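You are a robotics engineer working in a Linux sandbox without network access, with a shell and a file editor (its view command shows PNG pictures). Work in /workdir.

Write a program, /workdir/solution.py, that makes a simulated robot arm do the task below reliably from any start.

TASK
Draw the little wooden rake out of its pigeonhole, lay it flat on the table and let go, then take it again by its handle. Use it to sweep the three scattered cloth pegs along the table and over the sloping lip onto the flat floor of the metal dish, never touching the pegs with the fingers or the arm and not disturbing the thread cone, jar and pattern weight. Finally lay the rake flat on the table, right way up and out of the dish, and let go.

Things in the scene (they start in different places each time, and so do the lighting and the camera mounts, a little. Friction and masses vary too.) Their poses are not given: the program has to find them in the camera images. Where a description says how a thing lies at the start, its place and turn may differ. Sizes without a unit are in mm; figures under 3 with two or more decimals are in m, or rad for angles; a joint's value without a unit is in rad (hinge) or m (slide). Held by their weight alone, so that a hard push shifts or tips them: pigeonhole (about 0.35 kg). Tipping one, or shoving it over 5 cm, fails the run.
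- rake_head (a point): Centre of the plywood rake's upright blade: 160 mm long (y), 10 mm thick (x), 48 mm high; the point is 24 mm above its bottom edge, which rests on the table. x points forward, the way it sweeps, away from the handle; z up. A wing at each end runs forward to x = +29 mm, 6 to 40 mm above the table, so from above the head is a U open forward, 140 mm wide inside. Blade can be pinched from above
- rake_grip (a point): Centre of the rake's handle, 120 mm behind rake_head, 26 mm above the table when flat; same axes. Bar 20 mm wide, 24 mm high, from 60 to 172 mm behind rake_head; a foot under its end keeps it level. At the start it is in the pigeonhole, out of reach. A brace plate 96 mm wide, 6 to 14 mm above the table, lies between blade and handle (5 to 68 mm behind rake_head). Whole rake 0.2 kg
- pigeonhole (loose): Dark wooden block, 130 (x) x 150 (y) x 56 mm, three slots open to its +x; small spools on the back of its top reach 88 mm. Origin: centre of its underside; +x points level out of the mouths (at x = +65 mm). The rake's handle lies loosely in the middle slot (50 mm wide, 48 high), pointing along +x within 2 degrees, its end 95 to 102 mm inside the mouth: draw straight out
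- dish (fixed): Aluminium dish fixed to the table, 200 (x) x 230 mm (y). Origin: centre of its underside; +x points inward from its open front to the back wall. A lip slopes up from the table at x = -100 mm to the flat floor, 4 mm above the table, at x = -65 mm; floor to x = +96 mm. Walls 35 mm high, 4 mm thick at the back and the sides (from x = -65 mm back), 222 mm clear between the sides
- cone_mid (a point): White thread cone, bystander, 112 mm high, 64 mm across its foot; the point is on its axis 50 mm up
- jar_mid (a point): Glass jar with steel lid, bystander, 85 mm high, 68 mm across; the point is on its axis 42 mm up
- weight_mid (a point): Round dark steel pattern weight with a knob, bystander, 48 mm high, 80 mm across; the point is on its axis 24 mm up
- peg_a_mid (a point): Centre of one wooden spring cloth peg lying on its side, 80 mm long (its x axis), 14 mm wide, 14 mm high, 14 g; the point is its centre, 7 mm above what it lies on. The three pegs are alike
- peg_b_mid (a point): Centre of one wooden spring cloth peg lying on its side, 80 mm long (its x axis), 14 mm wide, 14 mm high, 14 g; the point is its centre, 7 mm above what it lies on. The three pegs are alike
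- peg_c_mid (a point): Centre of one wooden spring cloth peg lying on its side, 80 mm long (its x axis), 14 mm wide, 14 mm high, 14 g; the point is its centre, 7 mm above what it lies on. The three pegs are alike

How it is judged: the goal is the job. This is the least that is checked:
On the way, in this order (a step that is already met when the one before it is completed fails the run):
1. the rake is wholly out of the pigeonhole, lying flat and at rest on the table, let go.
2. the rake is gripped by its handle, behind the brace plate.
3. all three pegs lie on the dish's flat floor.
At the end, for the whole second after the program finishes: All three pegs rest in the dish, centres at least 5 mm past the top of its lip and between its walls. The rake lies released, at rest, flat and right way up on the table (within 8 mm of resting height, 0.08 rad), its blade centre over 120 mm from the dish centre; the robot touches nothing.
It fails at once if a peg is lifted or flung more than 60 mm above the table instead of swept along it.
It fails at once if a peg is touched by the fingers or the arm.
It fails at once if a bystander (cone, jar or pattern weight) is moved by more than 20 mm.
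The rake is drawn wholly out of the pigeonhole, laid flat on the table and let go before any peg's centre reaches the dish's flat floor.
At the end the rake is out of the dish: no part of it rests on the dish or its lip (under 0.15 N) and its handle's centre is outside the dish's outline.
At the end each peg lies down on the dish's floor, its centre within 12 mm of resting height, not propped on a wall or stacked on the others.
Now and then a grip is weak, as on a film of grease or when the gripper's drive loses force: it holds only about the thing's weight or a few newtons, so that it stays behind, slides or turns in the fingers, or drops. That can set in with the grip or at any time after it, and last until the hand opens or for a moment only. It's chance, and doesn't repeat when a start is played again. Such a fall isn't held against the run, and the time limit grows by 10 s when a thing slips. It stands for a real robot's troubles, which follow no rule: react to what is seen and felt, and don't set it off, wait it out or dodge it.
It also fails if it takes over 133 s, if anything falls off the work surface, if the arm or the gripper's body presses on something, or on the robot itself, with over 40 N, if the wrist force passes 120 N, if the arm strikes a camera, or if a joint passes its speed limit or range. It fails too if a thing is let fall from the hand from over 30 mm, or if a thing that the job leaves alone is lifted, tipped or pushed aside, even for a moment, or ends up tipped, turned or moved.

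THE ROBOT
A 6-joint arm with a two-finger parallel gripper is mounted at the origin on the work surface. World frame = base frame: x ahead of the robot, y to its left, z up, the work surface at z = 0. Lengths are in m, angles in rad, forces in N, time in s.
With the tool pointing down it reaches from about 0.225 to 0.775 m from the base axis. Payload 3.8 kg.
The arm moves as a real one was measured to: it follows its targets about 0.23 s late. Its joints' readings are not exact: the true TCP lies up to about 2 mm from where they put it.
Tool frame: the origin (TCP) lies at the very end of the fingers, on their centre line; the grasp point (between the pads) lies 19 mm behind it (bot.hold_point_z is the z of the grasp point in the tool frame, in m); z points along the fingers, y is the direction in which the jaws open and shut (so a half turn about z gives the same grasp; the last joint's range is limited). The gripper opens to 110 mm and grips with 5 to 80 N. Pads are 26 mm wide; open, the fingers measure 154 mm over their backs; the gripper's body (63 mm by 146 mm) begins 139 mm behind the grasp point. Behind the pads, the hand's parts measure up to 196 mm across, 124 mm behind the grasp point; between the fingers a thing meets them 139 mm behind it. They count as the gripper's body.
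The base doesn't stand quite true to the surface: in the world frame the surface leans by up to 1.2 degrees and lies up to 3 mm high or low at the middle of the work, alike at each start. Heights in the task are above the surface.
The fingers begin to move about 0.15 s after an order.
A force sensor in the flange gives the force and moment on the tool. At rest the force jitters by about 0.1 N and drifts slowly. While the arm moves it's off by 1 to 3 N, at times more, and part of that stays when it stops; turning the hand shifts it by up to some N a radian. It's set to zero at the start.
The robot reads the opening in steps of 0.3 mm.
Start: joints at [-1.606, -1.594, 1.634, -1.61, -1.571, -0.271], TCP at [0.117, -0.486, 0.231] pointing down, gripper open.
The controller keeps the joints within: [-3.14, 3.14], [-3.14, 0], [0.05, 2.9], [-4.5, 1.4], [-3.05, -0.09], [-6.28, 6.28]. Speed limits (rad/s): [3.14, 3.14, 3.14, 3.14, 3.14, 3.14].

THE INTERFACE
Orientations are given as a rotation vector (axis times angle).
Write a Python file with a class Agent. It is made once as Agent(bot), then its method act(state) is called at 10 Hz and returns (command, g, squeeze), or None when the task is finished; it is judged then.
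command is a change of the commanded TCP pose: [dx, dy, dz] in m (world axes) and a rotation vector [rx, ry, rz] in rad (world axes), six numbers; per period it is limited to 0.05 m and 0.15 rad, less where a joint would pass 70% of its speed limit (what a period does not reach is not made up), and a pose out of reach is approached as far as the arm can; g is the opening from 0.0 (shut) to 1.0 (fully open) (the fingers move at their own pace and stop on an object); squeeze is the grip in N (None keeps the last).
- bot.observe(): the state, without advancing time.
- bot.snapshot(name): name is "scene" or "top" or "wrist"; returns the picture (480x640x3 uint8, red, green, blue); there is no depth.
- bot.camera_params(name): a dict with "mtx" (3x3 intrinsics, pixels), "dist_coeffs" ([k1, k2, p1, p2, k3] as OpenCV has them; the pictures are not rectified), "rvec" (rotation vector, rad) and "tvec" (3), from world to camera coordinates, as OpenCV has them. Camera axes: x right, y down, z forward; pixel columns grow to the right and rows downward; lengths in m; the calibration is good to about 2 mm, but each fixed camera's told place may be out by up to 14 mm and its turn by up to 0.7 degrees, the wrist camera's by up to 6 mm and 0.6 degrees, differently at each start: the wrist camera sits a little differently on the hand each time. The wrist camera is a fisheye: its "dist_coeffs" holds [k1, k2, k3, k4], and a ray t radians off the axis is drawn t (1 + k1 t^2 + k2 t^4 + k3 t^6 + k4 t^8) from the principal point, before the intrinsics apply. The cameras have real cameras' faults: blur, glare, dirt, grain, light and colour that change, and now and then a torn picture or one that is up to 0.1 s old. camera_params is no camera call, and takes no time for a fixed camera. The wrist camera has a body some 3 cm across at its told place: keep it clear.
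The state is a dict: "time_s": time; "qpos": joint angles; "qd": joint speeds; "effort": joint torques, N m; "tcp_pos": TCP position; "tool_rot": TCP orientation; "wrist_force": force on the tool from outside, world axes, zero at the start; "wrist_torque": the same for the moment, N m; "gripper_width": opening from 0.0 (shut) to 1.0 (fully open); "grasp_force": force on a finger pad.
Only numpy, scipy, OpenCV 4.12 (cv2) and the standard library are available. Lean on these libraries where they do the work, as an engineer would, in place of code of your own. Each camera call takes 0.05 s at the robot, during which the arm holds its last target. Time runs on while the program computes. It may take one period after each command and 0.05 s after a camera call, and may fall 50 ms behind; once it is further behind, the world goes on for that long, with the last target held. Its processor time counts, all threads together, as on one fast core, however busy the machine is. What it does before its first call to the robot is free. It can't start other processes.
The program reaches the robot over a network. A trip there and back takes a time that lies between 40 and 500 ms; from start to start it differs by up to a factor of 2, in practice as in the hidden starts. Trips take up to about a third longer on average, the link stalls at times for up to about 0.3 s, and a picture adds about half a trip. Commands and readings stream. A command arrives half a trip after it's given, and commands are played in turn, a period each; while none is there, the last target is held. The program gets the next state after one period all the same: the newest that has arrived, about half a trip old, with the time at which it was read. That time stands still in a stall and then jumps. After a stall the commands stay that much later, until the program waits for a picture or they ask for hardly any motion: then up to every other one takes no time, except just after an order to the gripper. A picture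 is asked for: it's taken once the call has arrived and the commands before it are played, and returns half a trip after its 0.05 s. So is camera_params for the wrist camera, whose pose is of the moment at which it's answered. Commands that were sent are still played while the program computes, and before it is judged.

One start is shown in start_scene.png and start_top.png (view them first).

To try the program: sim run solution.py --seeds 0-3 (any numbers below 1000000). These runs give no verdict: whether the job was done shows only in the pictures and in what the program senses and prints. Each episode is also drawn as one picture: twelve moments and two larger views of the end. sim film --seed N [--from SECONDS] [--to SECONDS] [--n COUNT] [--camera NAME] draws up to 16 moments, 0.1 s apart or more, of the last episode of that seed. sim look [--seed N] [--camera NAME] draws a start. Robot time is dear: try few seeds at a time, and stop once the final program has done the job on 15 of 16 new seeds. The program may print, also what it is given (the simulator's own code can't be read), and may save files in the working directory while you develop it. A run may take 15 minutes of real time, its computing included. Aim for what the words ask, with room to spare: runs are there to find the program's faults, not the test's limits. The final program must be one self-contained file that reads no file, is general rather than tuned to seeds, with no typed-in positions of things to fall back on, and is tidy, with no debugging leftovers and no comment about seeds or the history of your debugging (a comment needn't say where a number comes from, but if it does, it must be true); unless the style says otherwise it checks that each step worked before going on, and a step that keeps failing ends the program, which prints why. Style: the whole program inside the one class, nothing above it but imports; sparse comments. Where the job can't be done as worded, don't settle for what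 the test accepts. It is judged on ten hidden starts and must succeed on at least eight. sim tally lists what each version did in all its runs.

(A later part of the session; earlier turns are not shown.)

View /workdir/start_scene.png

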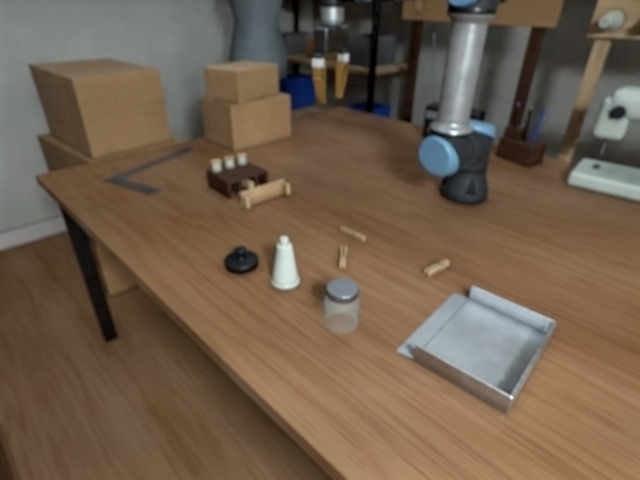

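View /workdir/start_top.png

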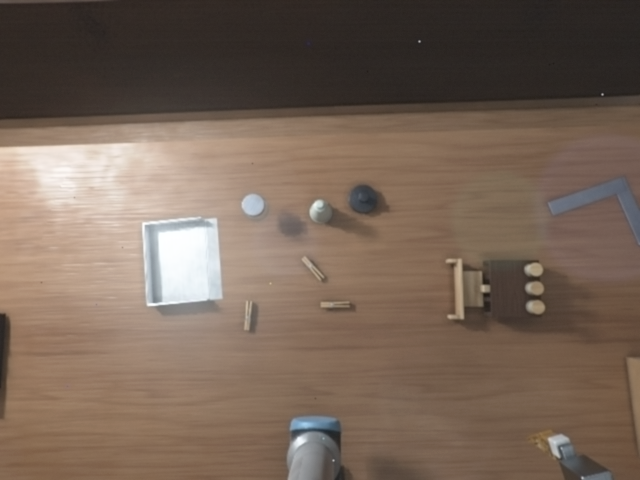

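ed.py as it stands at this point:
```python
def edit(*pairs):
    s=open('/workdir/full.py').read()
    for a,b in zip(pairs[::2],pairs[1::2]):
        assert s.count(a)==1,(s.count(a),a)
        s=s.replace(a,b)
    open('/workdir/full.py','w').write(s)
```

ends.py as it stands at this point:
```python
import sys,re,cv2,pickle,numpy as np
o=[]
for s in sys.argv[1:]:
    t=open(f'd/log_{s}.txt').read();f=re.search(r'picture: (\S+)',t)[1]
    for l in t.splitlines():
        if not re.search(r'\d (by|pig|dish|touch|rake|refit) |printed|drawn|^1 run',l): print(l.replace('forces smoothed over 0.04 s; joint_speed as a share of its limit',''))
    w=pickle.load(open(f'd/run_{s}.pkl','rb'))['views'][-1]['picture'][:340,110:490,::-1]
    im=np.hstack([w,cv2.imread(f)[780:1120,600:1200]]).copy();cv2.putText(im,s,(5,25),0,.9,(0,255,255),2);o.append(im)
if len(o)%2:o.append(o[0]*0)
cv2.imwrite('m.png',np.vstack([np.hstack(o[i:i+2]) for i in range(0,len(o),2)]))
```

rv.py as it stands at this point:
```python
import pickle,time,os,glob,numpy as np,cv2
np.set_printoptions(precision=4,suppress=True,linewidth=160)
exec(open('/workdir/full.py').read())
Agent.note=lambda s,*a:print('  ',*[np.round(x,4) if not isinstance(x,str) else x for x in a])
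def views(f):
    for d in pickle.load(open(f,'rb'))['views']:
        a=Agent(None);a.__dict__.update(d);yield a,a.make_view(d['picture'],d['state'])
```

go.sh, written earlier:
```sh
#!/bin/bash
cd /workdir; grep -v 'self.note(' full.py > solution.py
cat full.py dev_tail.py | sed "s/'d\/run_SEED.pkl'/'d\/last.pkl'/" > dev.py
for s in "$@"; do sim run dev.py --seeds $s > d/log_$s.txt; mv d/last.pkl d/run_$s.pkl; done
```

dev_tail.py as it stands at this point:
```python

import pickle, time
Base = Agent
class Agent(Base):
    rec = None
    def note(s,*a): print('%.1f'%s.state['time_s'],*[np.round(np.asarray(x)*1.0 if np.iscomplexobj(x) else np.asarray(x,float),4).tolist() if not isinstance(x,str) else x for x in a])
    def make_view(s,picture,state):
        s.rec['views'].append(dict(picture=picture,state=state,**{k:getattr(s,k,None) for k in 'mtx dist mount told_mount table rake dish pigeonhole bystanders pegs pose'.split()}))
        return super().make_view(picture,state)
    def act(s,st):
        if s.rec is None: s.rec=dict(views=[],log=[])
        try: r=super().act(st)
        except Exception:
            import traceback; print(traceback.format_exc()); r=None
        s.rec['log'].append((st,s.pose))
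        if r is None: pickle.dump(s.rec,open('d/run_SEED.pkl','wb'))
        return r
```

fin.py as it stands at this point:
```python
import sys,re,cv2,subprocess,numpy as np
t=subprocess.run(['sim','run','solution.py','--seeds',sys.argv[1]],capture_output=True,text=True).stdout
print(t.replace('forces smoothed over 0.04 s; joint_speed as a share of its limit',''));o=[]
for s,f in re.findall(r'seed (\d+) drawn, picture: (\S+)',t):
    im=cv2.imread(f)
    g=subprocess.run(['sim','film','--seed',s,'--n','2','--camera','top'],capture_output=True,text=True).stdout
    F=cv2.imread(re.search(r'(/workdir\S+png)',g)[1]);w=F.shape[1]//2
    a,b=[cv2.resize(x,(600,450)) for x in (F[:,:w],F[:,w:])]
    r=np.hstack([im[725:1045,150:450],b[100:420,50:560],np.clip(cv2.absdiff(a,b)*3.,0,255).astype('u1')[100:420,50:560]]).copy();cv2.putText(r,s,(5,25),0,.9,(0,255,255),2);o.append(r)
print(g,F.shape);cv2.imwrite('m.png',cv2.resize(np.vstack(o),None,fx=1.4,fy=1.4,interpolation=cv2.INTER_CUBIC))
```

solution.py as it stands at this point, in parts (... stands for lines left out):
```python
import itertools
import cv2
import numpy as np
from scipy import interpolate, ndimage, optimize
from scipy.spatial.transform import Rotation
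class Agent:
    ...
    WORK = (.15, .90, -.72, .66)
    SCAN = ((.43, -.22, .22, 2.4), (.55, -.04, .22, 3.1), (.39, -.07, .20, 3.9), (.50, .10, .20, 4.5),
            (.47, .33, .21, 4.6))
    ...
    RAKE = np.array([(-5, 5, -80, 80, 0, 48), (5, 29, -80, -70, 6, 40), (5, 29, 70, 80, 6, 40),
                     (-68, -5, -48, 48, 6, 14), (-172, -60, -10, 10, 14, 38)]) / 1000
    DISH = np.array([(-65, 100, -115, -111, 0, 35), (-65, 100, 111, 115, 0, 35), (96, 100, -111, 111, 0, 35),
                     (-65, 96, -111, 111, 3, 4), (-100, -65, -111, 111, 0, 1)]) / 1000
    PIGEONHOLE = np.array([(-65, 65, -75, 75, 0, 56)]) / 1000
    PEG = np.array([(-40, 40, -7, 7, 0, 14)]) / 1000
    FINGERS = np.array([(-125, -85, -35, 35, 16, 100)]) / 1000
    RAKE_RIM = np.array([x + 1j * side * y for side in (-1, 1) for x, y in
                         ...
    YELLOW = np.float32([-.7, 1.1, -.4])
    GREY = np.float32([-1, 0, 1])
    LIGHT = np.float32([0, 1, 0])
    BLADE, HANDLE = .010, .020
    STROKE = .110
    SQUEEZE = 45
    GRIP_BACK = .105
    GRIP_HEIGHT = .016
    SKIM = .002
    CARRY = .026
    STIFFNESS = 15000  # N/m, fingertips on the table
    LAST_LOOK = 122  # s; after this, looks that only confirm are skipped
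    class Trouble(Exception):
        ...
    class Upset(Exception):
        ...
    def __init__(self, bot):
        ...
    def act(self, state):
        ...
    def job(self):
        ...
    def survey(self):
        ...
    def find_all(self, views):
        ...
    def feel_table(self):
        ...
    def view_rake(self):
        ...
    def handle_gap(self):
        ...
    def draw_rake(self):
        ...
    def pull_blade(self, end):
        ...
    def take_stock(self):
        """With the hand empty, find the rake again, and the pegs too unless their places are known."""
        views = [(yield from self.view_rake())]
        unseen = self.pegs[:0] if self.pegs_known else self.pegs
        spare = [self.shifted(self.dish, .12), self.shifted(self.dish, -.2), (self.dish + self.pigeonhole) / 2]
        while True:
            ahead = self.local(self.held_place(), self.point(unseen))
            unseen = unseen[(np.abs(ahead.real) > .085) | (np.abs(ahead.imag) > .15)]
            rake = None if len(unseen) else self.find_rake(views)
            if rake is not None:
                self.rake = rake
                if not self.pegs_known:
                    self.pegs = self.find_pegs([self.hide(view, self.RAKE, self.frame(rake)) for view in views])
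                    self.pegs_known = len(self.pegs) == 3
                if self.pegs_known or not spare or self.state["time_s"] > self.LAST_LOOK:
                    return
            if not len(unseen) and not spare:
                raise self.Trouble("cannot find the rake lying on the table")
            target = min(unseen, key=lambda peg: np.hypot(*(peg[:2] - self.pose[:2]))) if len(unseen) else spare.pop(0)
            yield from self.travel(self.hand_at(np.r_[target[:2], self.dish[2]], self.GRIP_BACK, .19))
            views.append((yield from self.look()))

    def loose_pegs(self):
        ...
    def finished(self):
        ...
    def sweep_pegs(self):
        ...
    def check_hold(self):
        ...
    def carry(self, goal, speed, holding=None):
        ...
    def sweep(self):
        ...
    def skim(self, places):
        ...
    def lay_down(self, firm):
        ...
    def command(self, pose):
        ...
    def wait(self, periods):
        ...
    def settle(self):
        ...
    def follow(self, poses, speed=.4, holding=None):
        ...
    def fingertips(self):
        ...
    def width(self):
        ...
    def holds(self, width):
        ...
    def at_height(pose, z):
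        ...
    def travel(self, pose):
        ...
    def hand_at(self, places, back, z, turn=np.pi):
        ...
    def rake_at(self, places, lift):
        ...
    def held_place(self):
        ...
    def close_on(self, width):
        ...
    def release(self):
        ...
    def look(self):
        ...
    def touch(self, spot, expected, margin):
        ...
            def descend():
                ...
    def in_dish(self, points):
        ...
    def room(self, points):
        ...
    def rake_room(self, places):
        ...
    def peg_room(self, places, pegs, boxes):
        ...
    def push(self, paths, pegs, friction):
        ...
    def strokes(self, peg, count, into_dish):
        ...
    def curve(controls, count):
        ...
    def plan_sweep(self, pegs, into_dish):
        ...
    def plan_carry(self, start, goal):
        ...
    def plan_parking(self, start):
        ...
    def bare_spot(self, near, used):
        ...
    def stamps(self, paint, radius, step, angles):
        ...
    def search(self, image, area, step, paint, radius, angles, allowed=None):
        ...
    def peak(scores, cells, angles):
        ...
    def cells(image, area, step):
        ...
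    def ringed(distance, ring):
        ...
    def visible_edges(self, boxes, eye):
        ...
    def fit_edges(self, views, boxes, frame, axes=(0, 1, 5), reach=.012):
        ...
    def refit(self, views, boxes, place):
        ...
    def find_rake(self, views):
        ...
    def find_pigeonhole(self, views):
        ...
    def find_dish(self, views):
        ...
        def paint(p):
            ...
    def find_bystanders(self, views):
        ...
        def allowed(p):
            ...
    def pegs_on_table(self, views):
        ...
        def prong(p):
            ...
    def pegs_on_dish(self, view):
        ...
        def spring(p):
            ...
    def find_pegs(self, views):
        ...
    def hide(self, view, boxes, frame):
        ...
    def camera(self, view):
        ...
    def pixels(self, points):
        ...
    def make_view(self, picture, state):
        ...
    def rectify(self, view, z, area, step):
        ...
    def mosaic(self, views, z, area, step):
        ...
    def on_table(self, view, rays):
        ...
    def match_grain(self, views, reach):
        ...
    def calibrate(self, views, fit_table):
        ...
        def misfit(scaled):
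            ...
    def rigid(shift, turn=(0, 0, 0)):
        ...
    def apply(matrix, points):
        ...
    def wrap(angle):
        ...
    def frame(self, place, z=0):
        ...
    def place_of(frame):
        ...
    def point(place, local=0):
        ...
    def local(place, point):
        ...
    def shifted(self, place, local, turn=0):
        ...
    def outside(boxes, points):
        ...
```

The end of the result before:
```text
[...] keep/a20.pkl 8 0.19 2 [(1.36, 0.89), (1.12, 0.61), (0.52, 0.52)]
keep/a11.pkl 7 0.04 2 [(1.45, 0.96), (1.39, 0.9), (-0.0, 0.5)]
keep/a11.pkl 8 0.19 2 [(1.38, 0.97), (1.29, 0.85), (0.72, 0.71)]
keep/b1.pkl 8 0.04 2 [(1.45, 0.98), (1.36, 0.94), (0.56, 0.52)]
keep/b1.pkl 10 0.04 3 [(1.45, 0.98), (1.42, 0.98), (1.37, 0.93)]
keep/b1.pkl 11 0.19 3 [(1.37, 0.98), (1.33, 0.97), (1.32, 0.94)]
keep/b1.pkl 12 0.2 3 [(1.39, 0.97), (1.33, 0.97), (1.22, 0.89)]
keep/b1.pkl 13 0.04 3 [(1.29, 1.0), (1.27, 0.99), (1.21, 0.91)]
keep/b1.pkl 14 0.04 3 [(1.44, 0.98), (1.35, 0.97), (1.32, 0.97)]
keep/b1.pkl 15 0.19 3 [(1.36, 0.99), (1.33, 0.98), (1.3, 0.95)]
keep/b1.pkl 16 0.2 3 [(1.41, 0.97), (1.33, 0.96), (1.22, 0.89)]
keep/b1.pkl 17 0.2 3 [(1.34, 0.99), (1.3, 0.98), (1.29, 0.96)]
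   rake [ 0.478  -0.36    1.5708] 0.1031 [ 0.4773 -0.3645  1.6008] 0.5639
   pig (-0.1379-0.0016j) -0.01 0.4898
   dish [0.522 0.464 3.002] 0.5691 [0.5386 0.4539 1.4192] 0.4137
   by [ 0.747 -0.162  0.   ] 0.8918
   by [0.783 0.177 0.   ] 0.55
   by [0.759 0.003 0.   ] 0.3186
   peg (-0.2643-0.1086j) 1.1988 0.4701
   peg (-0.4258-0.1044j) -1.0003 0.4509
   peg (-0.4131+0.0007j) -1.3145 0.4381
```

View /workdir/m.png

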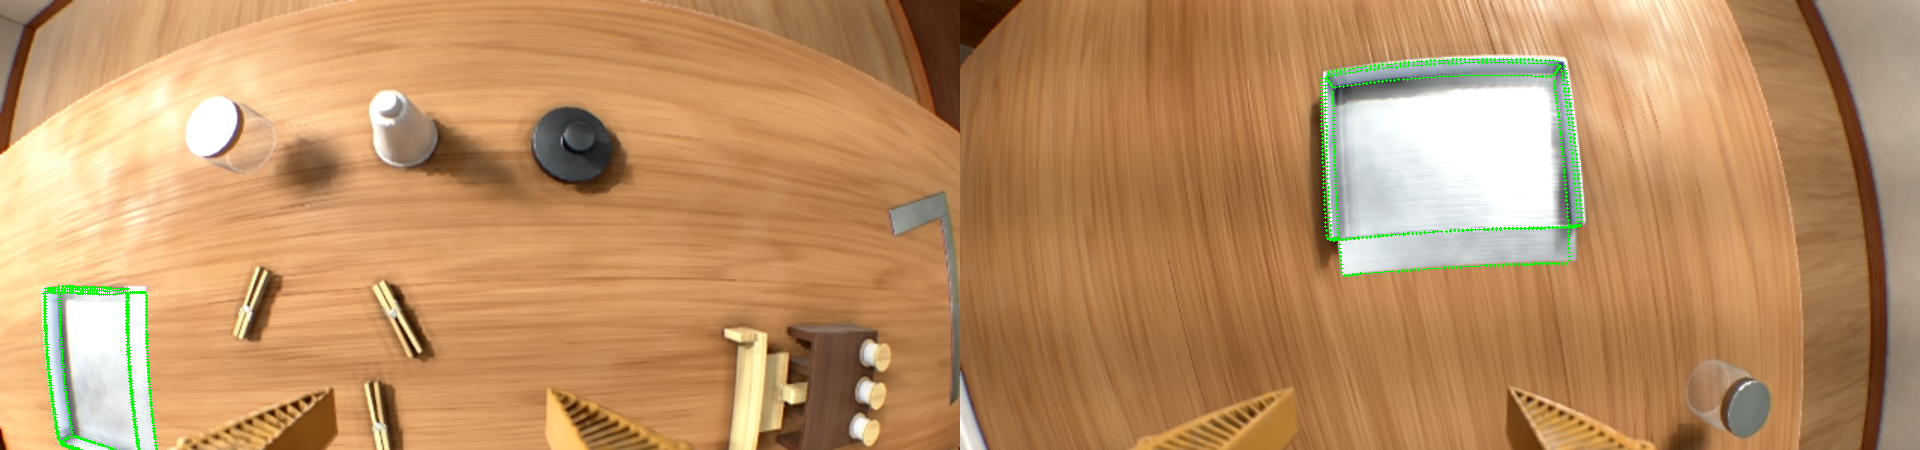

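```bash
cd /workdir; python3 - <<'E'
from ed import edit
edit('self.shifted(self.dish, .14)','self.shifted(self.dish, .12)')
E
sed -i "s/        if r is None: pickle/        if st['time_s']>131: r=None\n        if r is None: pickle/" dev_tail.py; ./go.sh 1004 1005; python3 ends.py 1004 1005; grep -E ' (dish|refit) ' d/log_100[45].txt
```

View /workdir/m.png

```text
seed 1004: ran (92.9 s, 8.2 s of it while the program computed)
  peaks (): {'wrist_N': 19.07, 'joint_speed': 0.47}
    11.2 peg (-0.2645-0.1074j) 1.2037 0.4556
    11.2 peg (-0.4243-0.1053j) -0.9954 0.4506
    11.2 peg (-0.4116-0.0031j) -1.3095 0.4067
    30.9 table [-0.0161, -0.0096] [0.5001, 0.0, -0.0044] [-0.0039, -0.0043, -0.0044]
    46.6 plan 1.0893 3.0 0.0243 [(-0.028+0.0033j), (-0.028+0.0247j), (-0.4055+0.003j)]
    48.9 hold [-0.0004, 0.0004, -0.0004] 0.6098 0.0177 44.9991
    57.4 hold [-0.0004, -0.0004, 0.0023] 0.5053 0.0177 44.999
    57.4 dishpeg (-0.0107-0.029j) 1.1997 1.46 0.9686
    57.4 dishpeg (-0.0225+0.0178j) -1.523 1.4559 0.9686
    57.4 dishpeg (-0.0335+0.0206j) 1.6186 0.6701 0.6034
    67.2 peg (-0.4033+0.0075j) -0.7899 0.4778
    67.2 peg (-0.4366-0.2495j) -0.0569 0.1178
    67.2 dishpeg (-0.021+0.018j) -1.523 1.3945 0.9689
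    67.2 dishpeg (-0.0092-0.0287j) 1.1997 1.3435 0.9393
    67.2 dishpeg (-0.171+0.1255j) -1.4183 0.0 0.4561
    67.2 dishpeg (-0.0225+0.0178j) -1.523 1.3485 0.9487
    67.2 dishpeg (-0.0107-0.029j) 1.1997 1.254 0.898
    67.2 dishpeg (-0.171+0.1255j) -1.4183 0.0 0.52
    72.3 plan 0.0256 1.0 0.0238 [(-0.028-0.0211j)]
    75.0 hold [-0.0008, 0.0004, 0.0] 0.5665 0.0177 44.9995
    82.4 hold [-0.0007, -0.0004, 0.0015] 0.5782 0.0177 44.9996
    82.4 dishpeg (-0.0092-0.0287j) 1.1997 1.4576 0.9754
    82.4 dishpeg (-0.021+0.018j) -1.523 1.4434 0.9754
    82.4 dishpeg (-0.0362-0.0314j) 1.5139 1.4241 0.955
    89.5 peg (-0.2533+0.0488j) 0.0478 0.0848
    89.5 dishpeg (-0.0195+0.0182j) -1.523 1.3469 0.9764
    89.5 dishpeg (-0.0075-0.03j) 1.1997 1.3325 0.9624
    89.5 dishpeg (-0.0347-0.0311j) 1.5139 1.3186 0.9577
    89.5 dishpeg (-0.021+0.018j) -1.523 1.3251 0.97
    89.5 dishpeg (-0.0347-0.0311j) 1.5139 1.2692 0.9194
    89.5 dishpeg (-0.0092-0.0287j) 1.1997 1.2131 0.8854
    done: three pegs in the dish, rake on the table
seed 1005: ran (88.17 s, 6.98 s of it while the program computed)
  peaks (): {'wrist_N': 22.98, 'joint_speed': 0.46}
    10.9 peg (-0.1947-0.014j) 1.2217 0.4862
    10.9 peg (-0.3258+0.0299j) 1.6406 0.4847
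    10.9 peg (-0.3406-0.1021j) 0.9076 0.4601
    29.5 table [-0.0156, -0.0095] [0.5001, 0.0, -0.0044] [-0.0039, -0.0037, -0.0033]
    44.4 plan 1.1435 3.0 0.0229 [(-0.028-0.0304j), (-0.028-0.0098j), (-0.3428-0.0985j)]
    46.6 hold [0.0004, -0.0004, 0.0004] 0.7181 0.0177 44.9988
    53.7 hold [0.0004, -0.0004, 0.0004] 0.5944 0.0177 44.9988
    53.7 dishpeg (-0.0237+0.0052j) 1.5259 1.307 0.9034
    53.7 dishpeg (-0.0109-0.017j) 1.5259 0.8579 0.6466
    63.0 peg (-0.3437-0.1001j) 0.8976 0.4656
    63.0 peg (-0.3832-0.128j) 0.7929 0.1284
    63.0 dishpeg (-0.0219+0.004j) 1.5259 1.4035 0.9611
    63.0 dishpeg (-0.0079-0.0165j) 1.5259 1.2273 0.8868
    63.0 dishpeg (-0.1725+0.1234j) -1.4063 0.0 0.3984
    63.0 dishpeg (-0.1725+0.1234j) -1.4063 -0.0 0.4251
    67.7 plan 0.0555 1.0 0.0209 [(-0.028-0.0021j)]
    70.9 hold [0.0, -0.0004, -0.0008] 0.6927 0.0177 44.9999
    78.3 hold [0.0, -0.0004, -0.0008] 0.6353 0.0177 44.9998
    78.3 dishpeg (-0.0348-0.0103j) 1.4212 1.4076 0.9352
    78.3 dishpeg (-0.0205+0.0042j) 1.5259 0.9728 0.7353
    78.3 dishpeg (-0.1725+0.1234j) -1.4063 0.0 0.5062
    85.2 peg (-0.2637-0.2891j) 0.4787 0.0982
    85.2 dishpeg (-0.0318-0.0098j) 1.6306 1.425 0.9669
    85.2 dishpeg (-0.0175+0.0047j) 1.6306 1.3058 0.9419
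    85.2 dishpeg (-0.0047-0.0175j) 1.5259 0.9671 0.6944
    85.2 dishpeg (-0.0234+0.0037j) 1.5259 0.8506 0.6744
    done: three pegs in the dish, rake on the table
d/log_1004.txt:    11.2 dish [0.542, 0.46, 1.3963] 0.6043 [0.5411, 0.4531, 1.4143] 0.4194
d/log_1004.txt:    33.1 refit [-0.0003, 0.0005, -0.004] 0.7018
d/log_1004.txt:    33.1 refit [0.0, -0.0015, -0.004] 0.4837
d/log_1004.txt:    33.1 refit [-0.0029, 0.001, 0.004] 0.4172
d/log_1005.txt:    10.9 dish [0.51, 0.32, 1.3963] 0.6346 [0.5121, 0.3201, 1.3963] 0.517
d/log_1005.txt:    31.6 refit [0.0008, -0.0004, 0.0] 0.765
d/log_1005.txt:    31.6 refit [0.0009, -0.0026, -0.004] 0.5003
d/log_1005.txt:    31.6 refit [0.0005, 0.0012, 0.01] 0.5116
```

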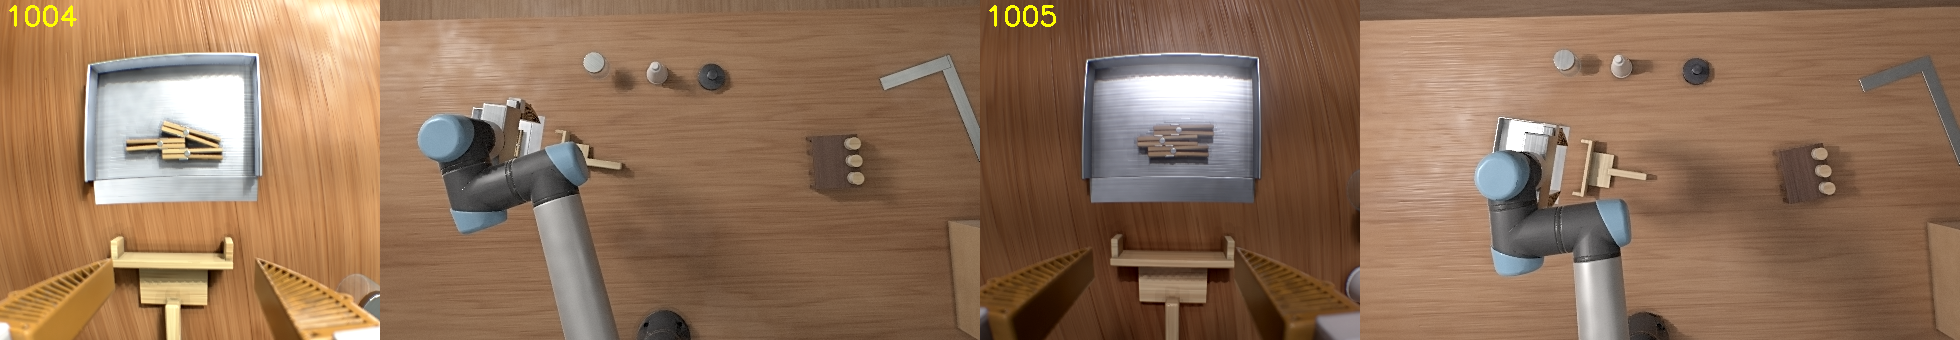

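```bash
cd /workdir; grep -n -i -E 'note|seed|debug' solution.py; awk 'length>120' solution.py; md5sum solution.py; sed -i 's/fx=1.4,fy=1.4/fx=1.2,fy=1.2/' fin.py; python3 fin.py 2000-2003 | grep -v picture; cp m.png m1.png
```

View /workdir/m1.png

```text
470a5a1bd63d6c09782e619639c713cf  solution.py
seed 2000: ran (73.87 s, 6.89 s of it while the program computed)
  peaks (): {'wrist_N': 22.19, 'joint_speed': 0.47}
  printed:
    done: three pegs in the dish, rake on the table
seed 2001: ran (86.91 s, 7.8 s of it while the program computed)
  peaks (): {'wrist_N': 14.8, 'joint_speed': 0.5}
  printed:
    done: three pegs in the dish, rake on the table
seed 2002: ran (67.12 s, 6.14 s of it while the program computed)
  peaks (): {'wrist_N': 21.95, 'joint_speed': 0.47}
  printed:
    done: three pegs in the dish, rake on the table
seed 2003: ran (80.48 s, 6.55 s of it while the program computed)
  peaks (): {'wrist_N': 21.61, 'joint_speed': 0.46}
  printed:
    done: three pegs in the dish, rake on the table
4 run

 (450, 1200, 3)
```

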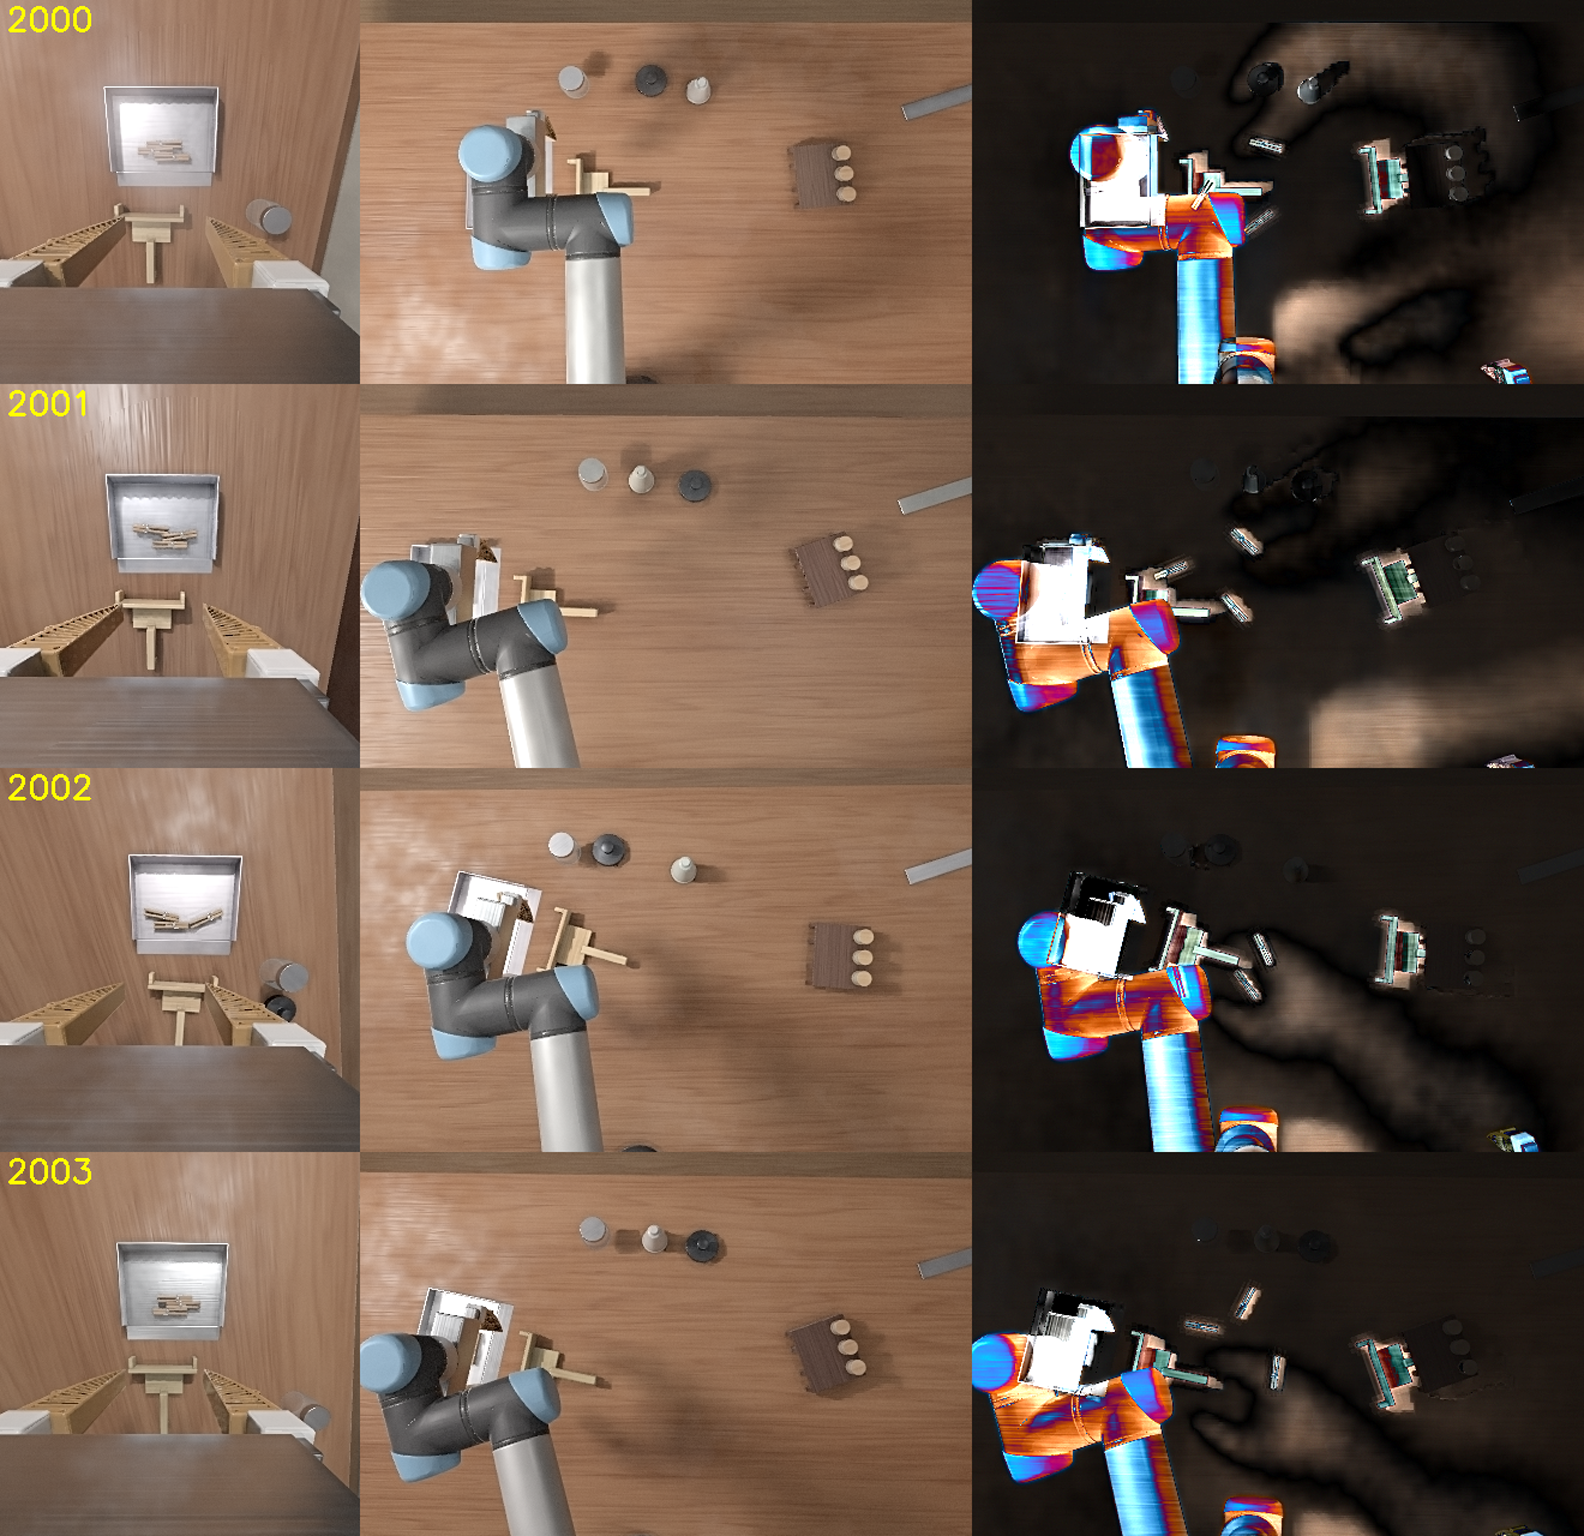

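```bash
cd /workdir; python3 fin.py 2004-2007 | grep -v picture; cp m.png m2.png
```

View /workdir/m2.png

```text
seed 2004: ran (24.47 s, 2.19 s of it while the program computed)
  peaks (): {'wrist_N': 1.42, 'joint_speed': 0.41}
  printed:
    stopped: cannot find the rake
seed 2005: ran (75.2 s, 6.62 s of it while the program computed)
  peaks (): {'wrist_N': 15.35, 'joint_speed': 0.46}
  printed:
    done: three pegs in the dish, rake on the table
seed 2006: ran (91.27 s, 6.89 s of it while the program computed)
  peaks (): {'wrist_N': 18.25, 'joint_speed': 0.47}
  printed:
    done: three pegs in the dish, rake on the table
seed 2007: ran (78.37 s, 5.88 s of it while the program computed)
  peaks (): {'wrist_N': 23.58, 'joint_speed': 0.47}
  printed:
    done: three pegs in the dish, rake on the table
4 run

 (450, 1200, 3)
```

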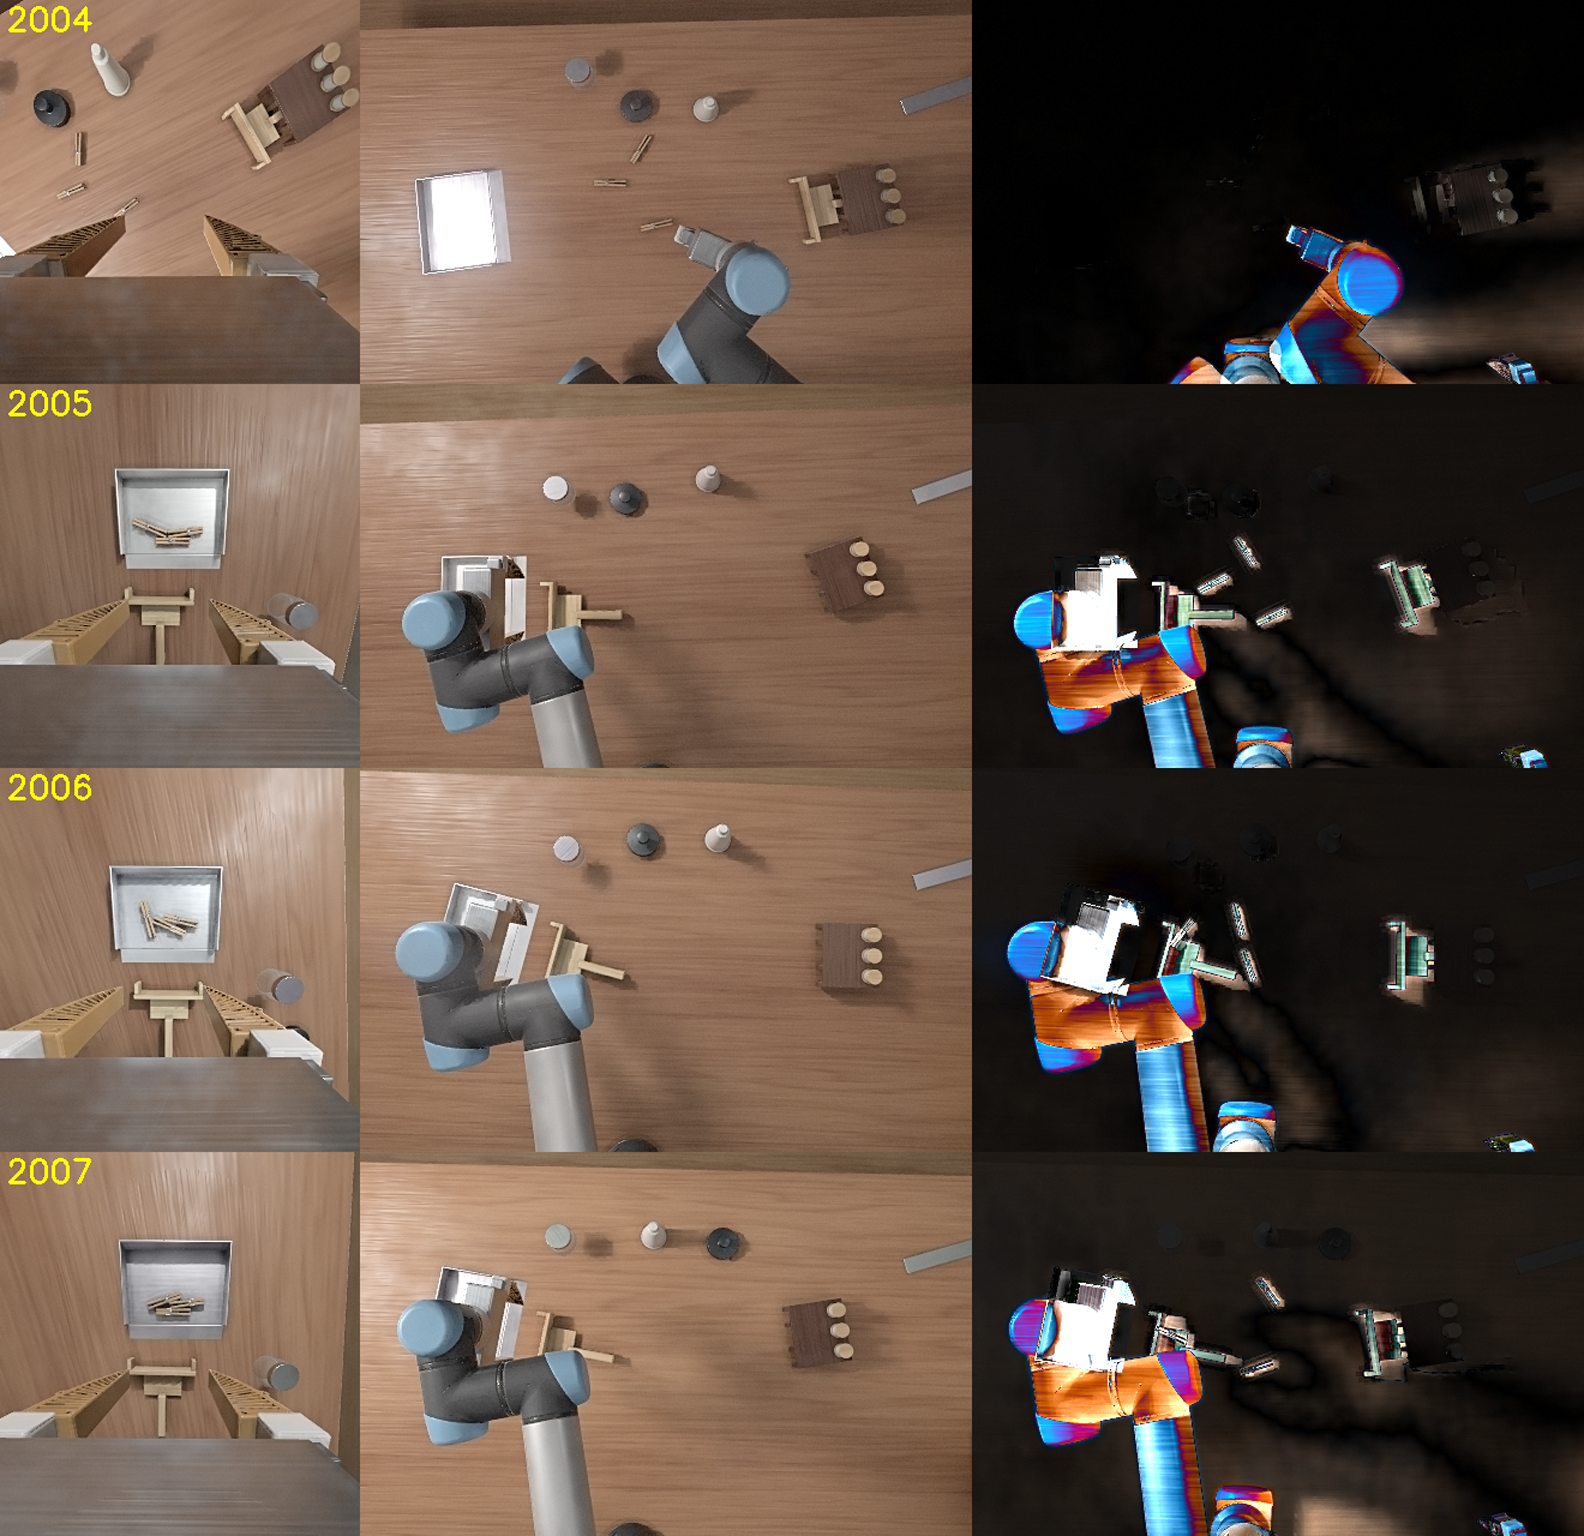

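```bash
cd /workdir; export OMP_NUM_THREADS=1; ./go.sh 2004; cat d/log_2004.txt; python3 - <<'E'
from rv import *
L=list(views('d/run_2004.pkl'))[:5];a=L[0][0];V=[v for _,v in L];a.calibrate(V,True)
m=a.mosaic(V,.025,a.WORK,.002);g=lambda w,b:cv2.cvtColor(np.clip(b+m@w,0,255).astype('u1'),8)
cv2.imwrite('m.png',np.hstack([np.clip(np.exp(m)*[150,110,80],0,255).astype('u1')[...,::-1],g(a.YELLOW*600,80),g(np.array([-.5,1,-.5])*600,80),cv2.resize(a.picture[...,::-1],(920,690))]))
E
```

View /workdir/m.png

```text
seed 2004: ran (24.57 s, 2.29 s of it while the program computed)
  peaks (forces smoothed over 0.04 s; joint_speed as a share of its limit): {'wrist_N': 1.42, 'joint_speed': 0.41}
  printed:
    10.8 rake [0.758, -0.004, 0.0] 0.1264 [0.7573, -0.0085, 0.012] 0.3325
    21.6 rake [0.762, -0.004, 0.0] 0.1324 [0.7601, -0.0093, 0.009] 0.3394
    stopped: cannot find the rake
seed 2004 drawn, picture: /workdir/pics/film_47_2004.png
1 run
```

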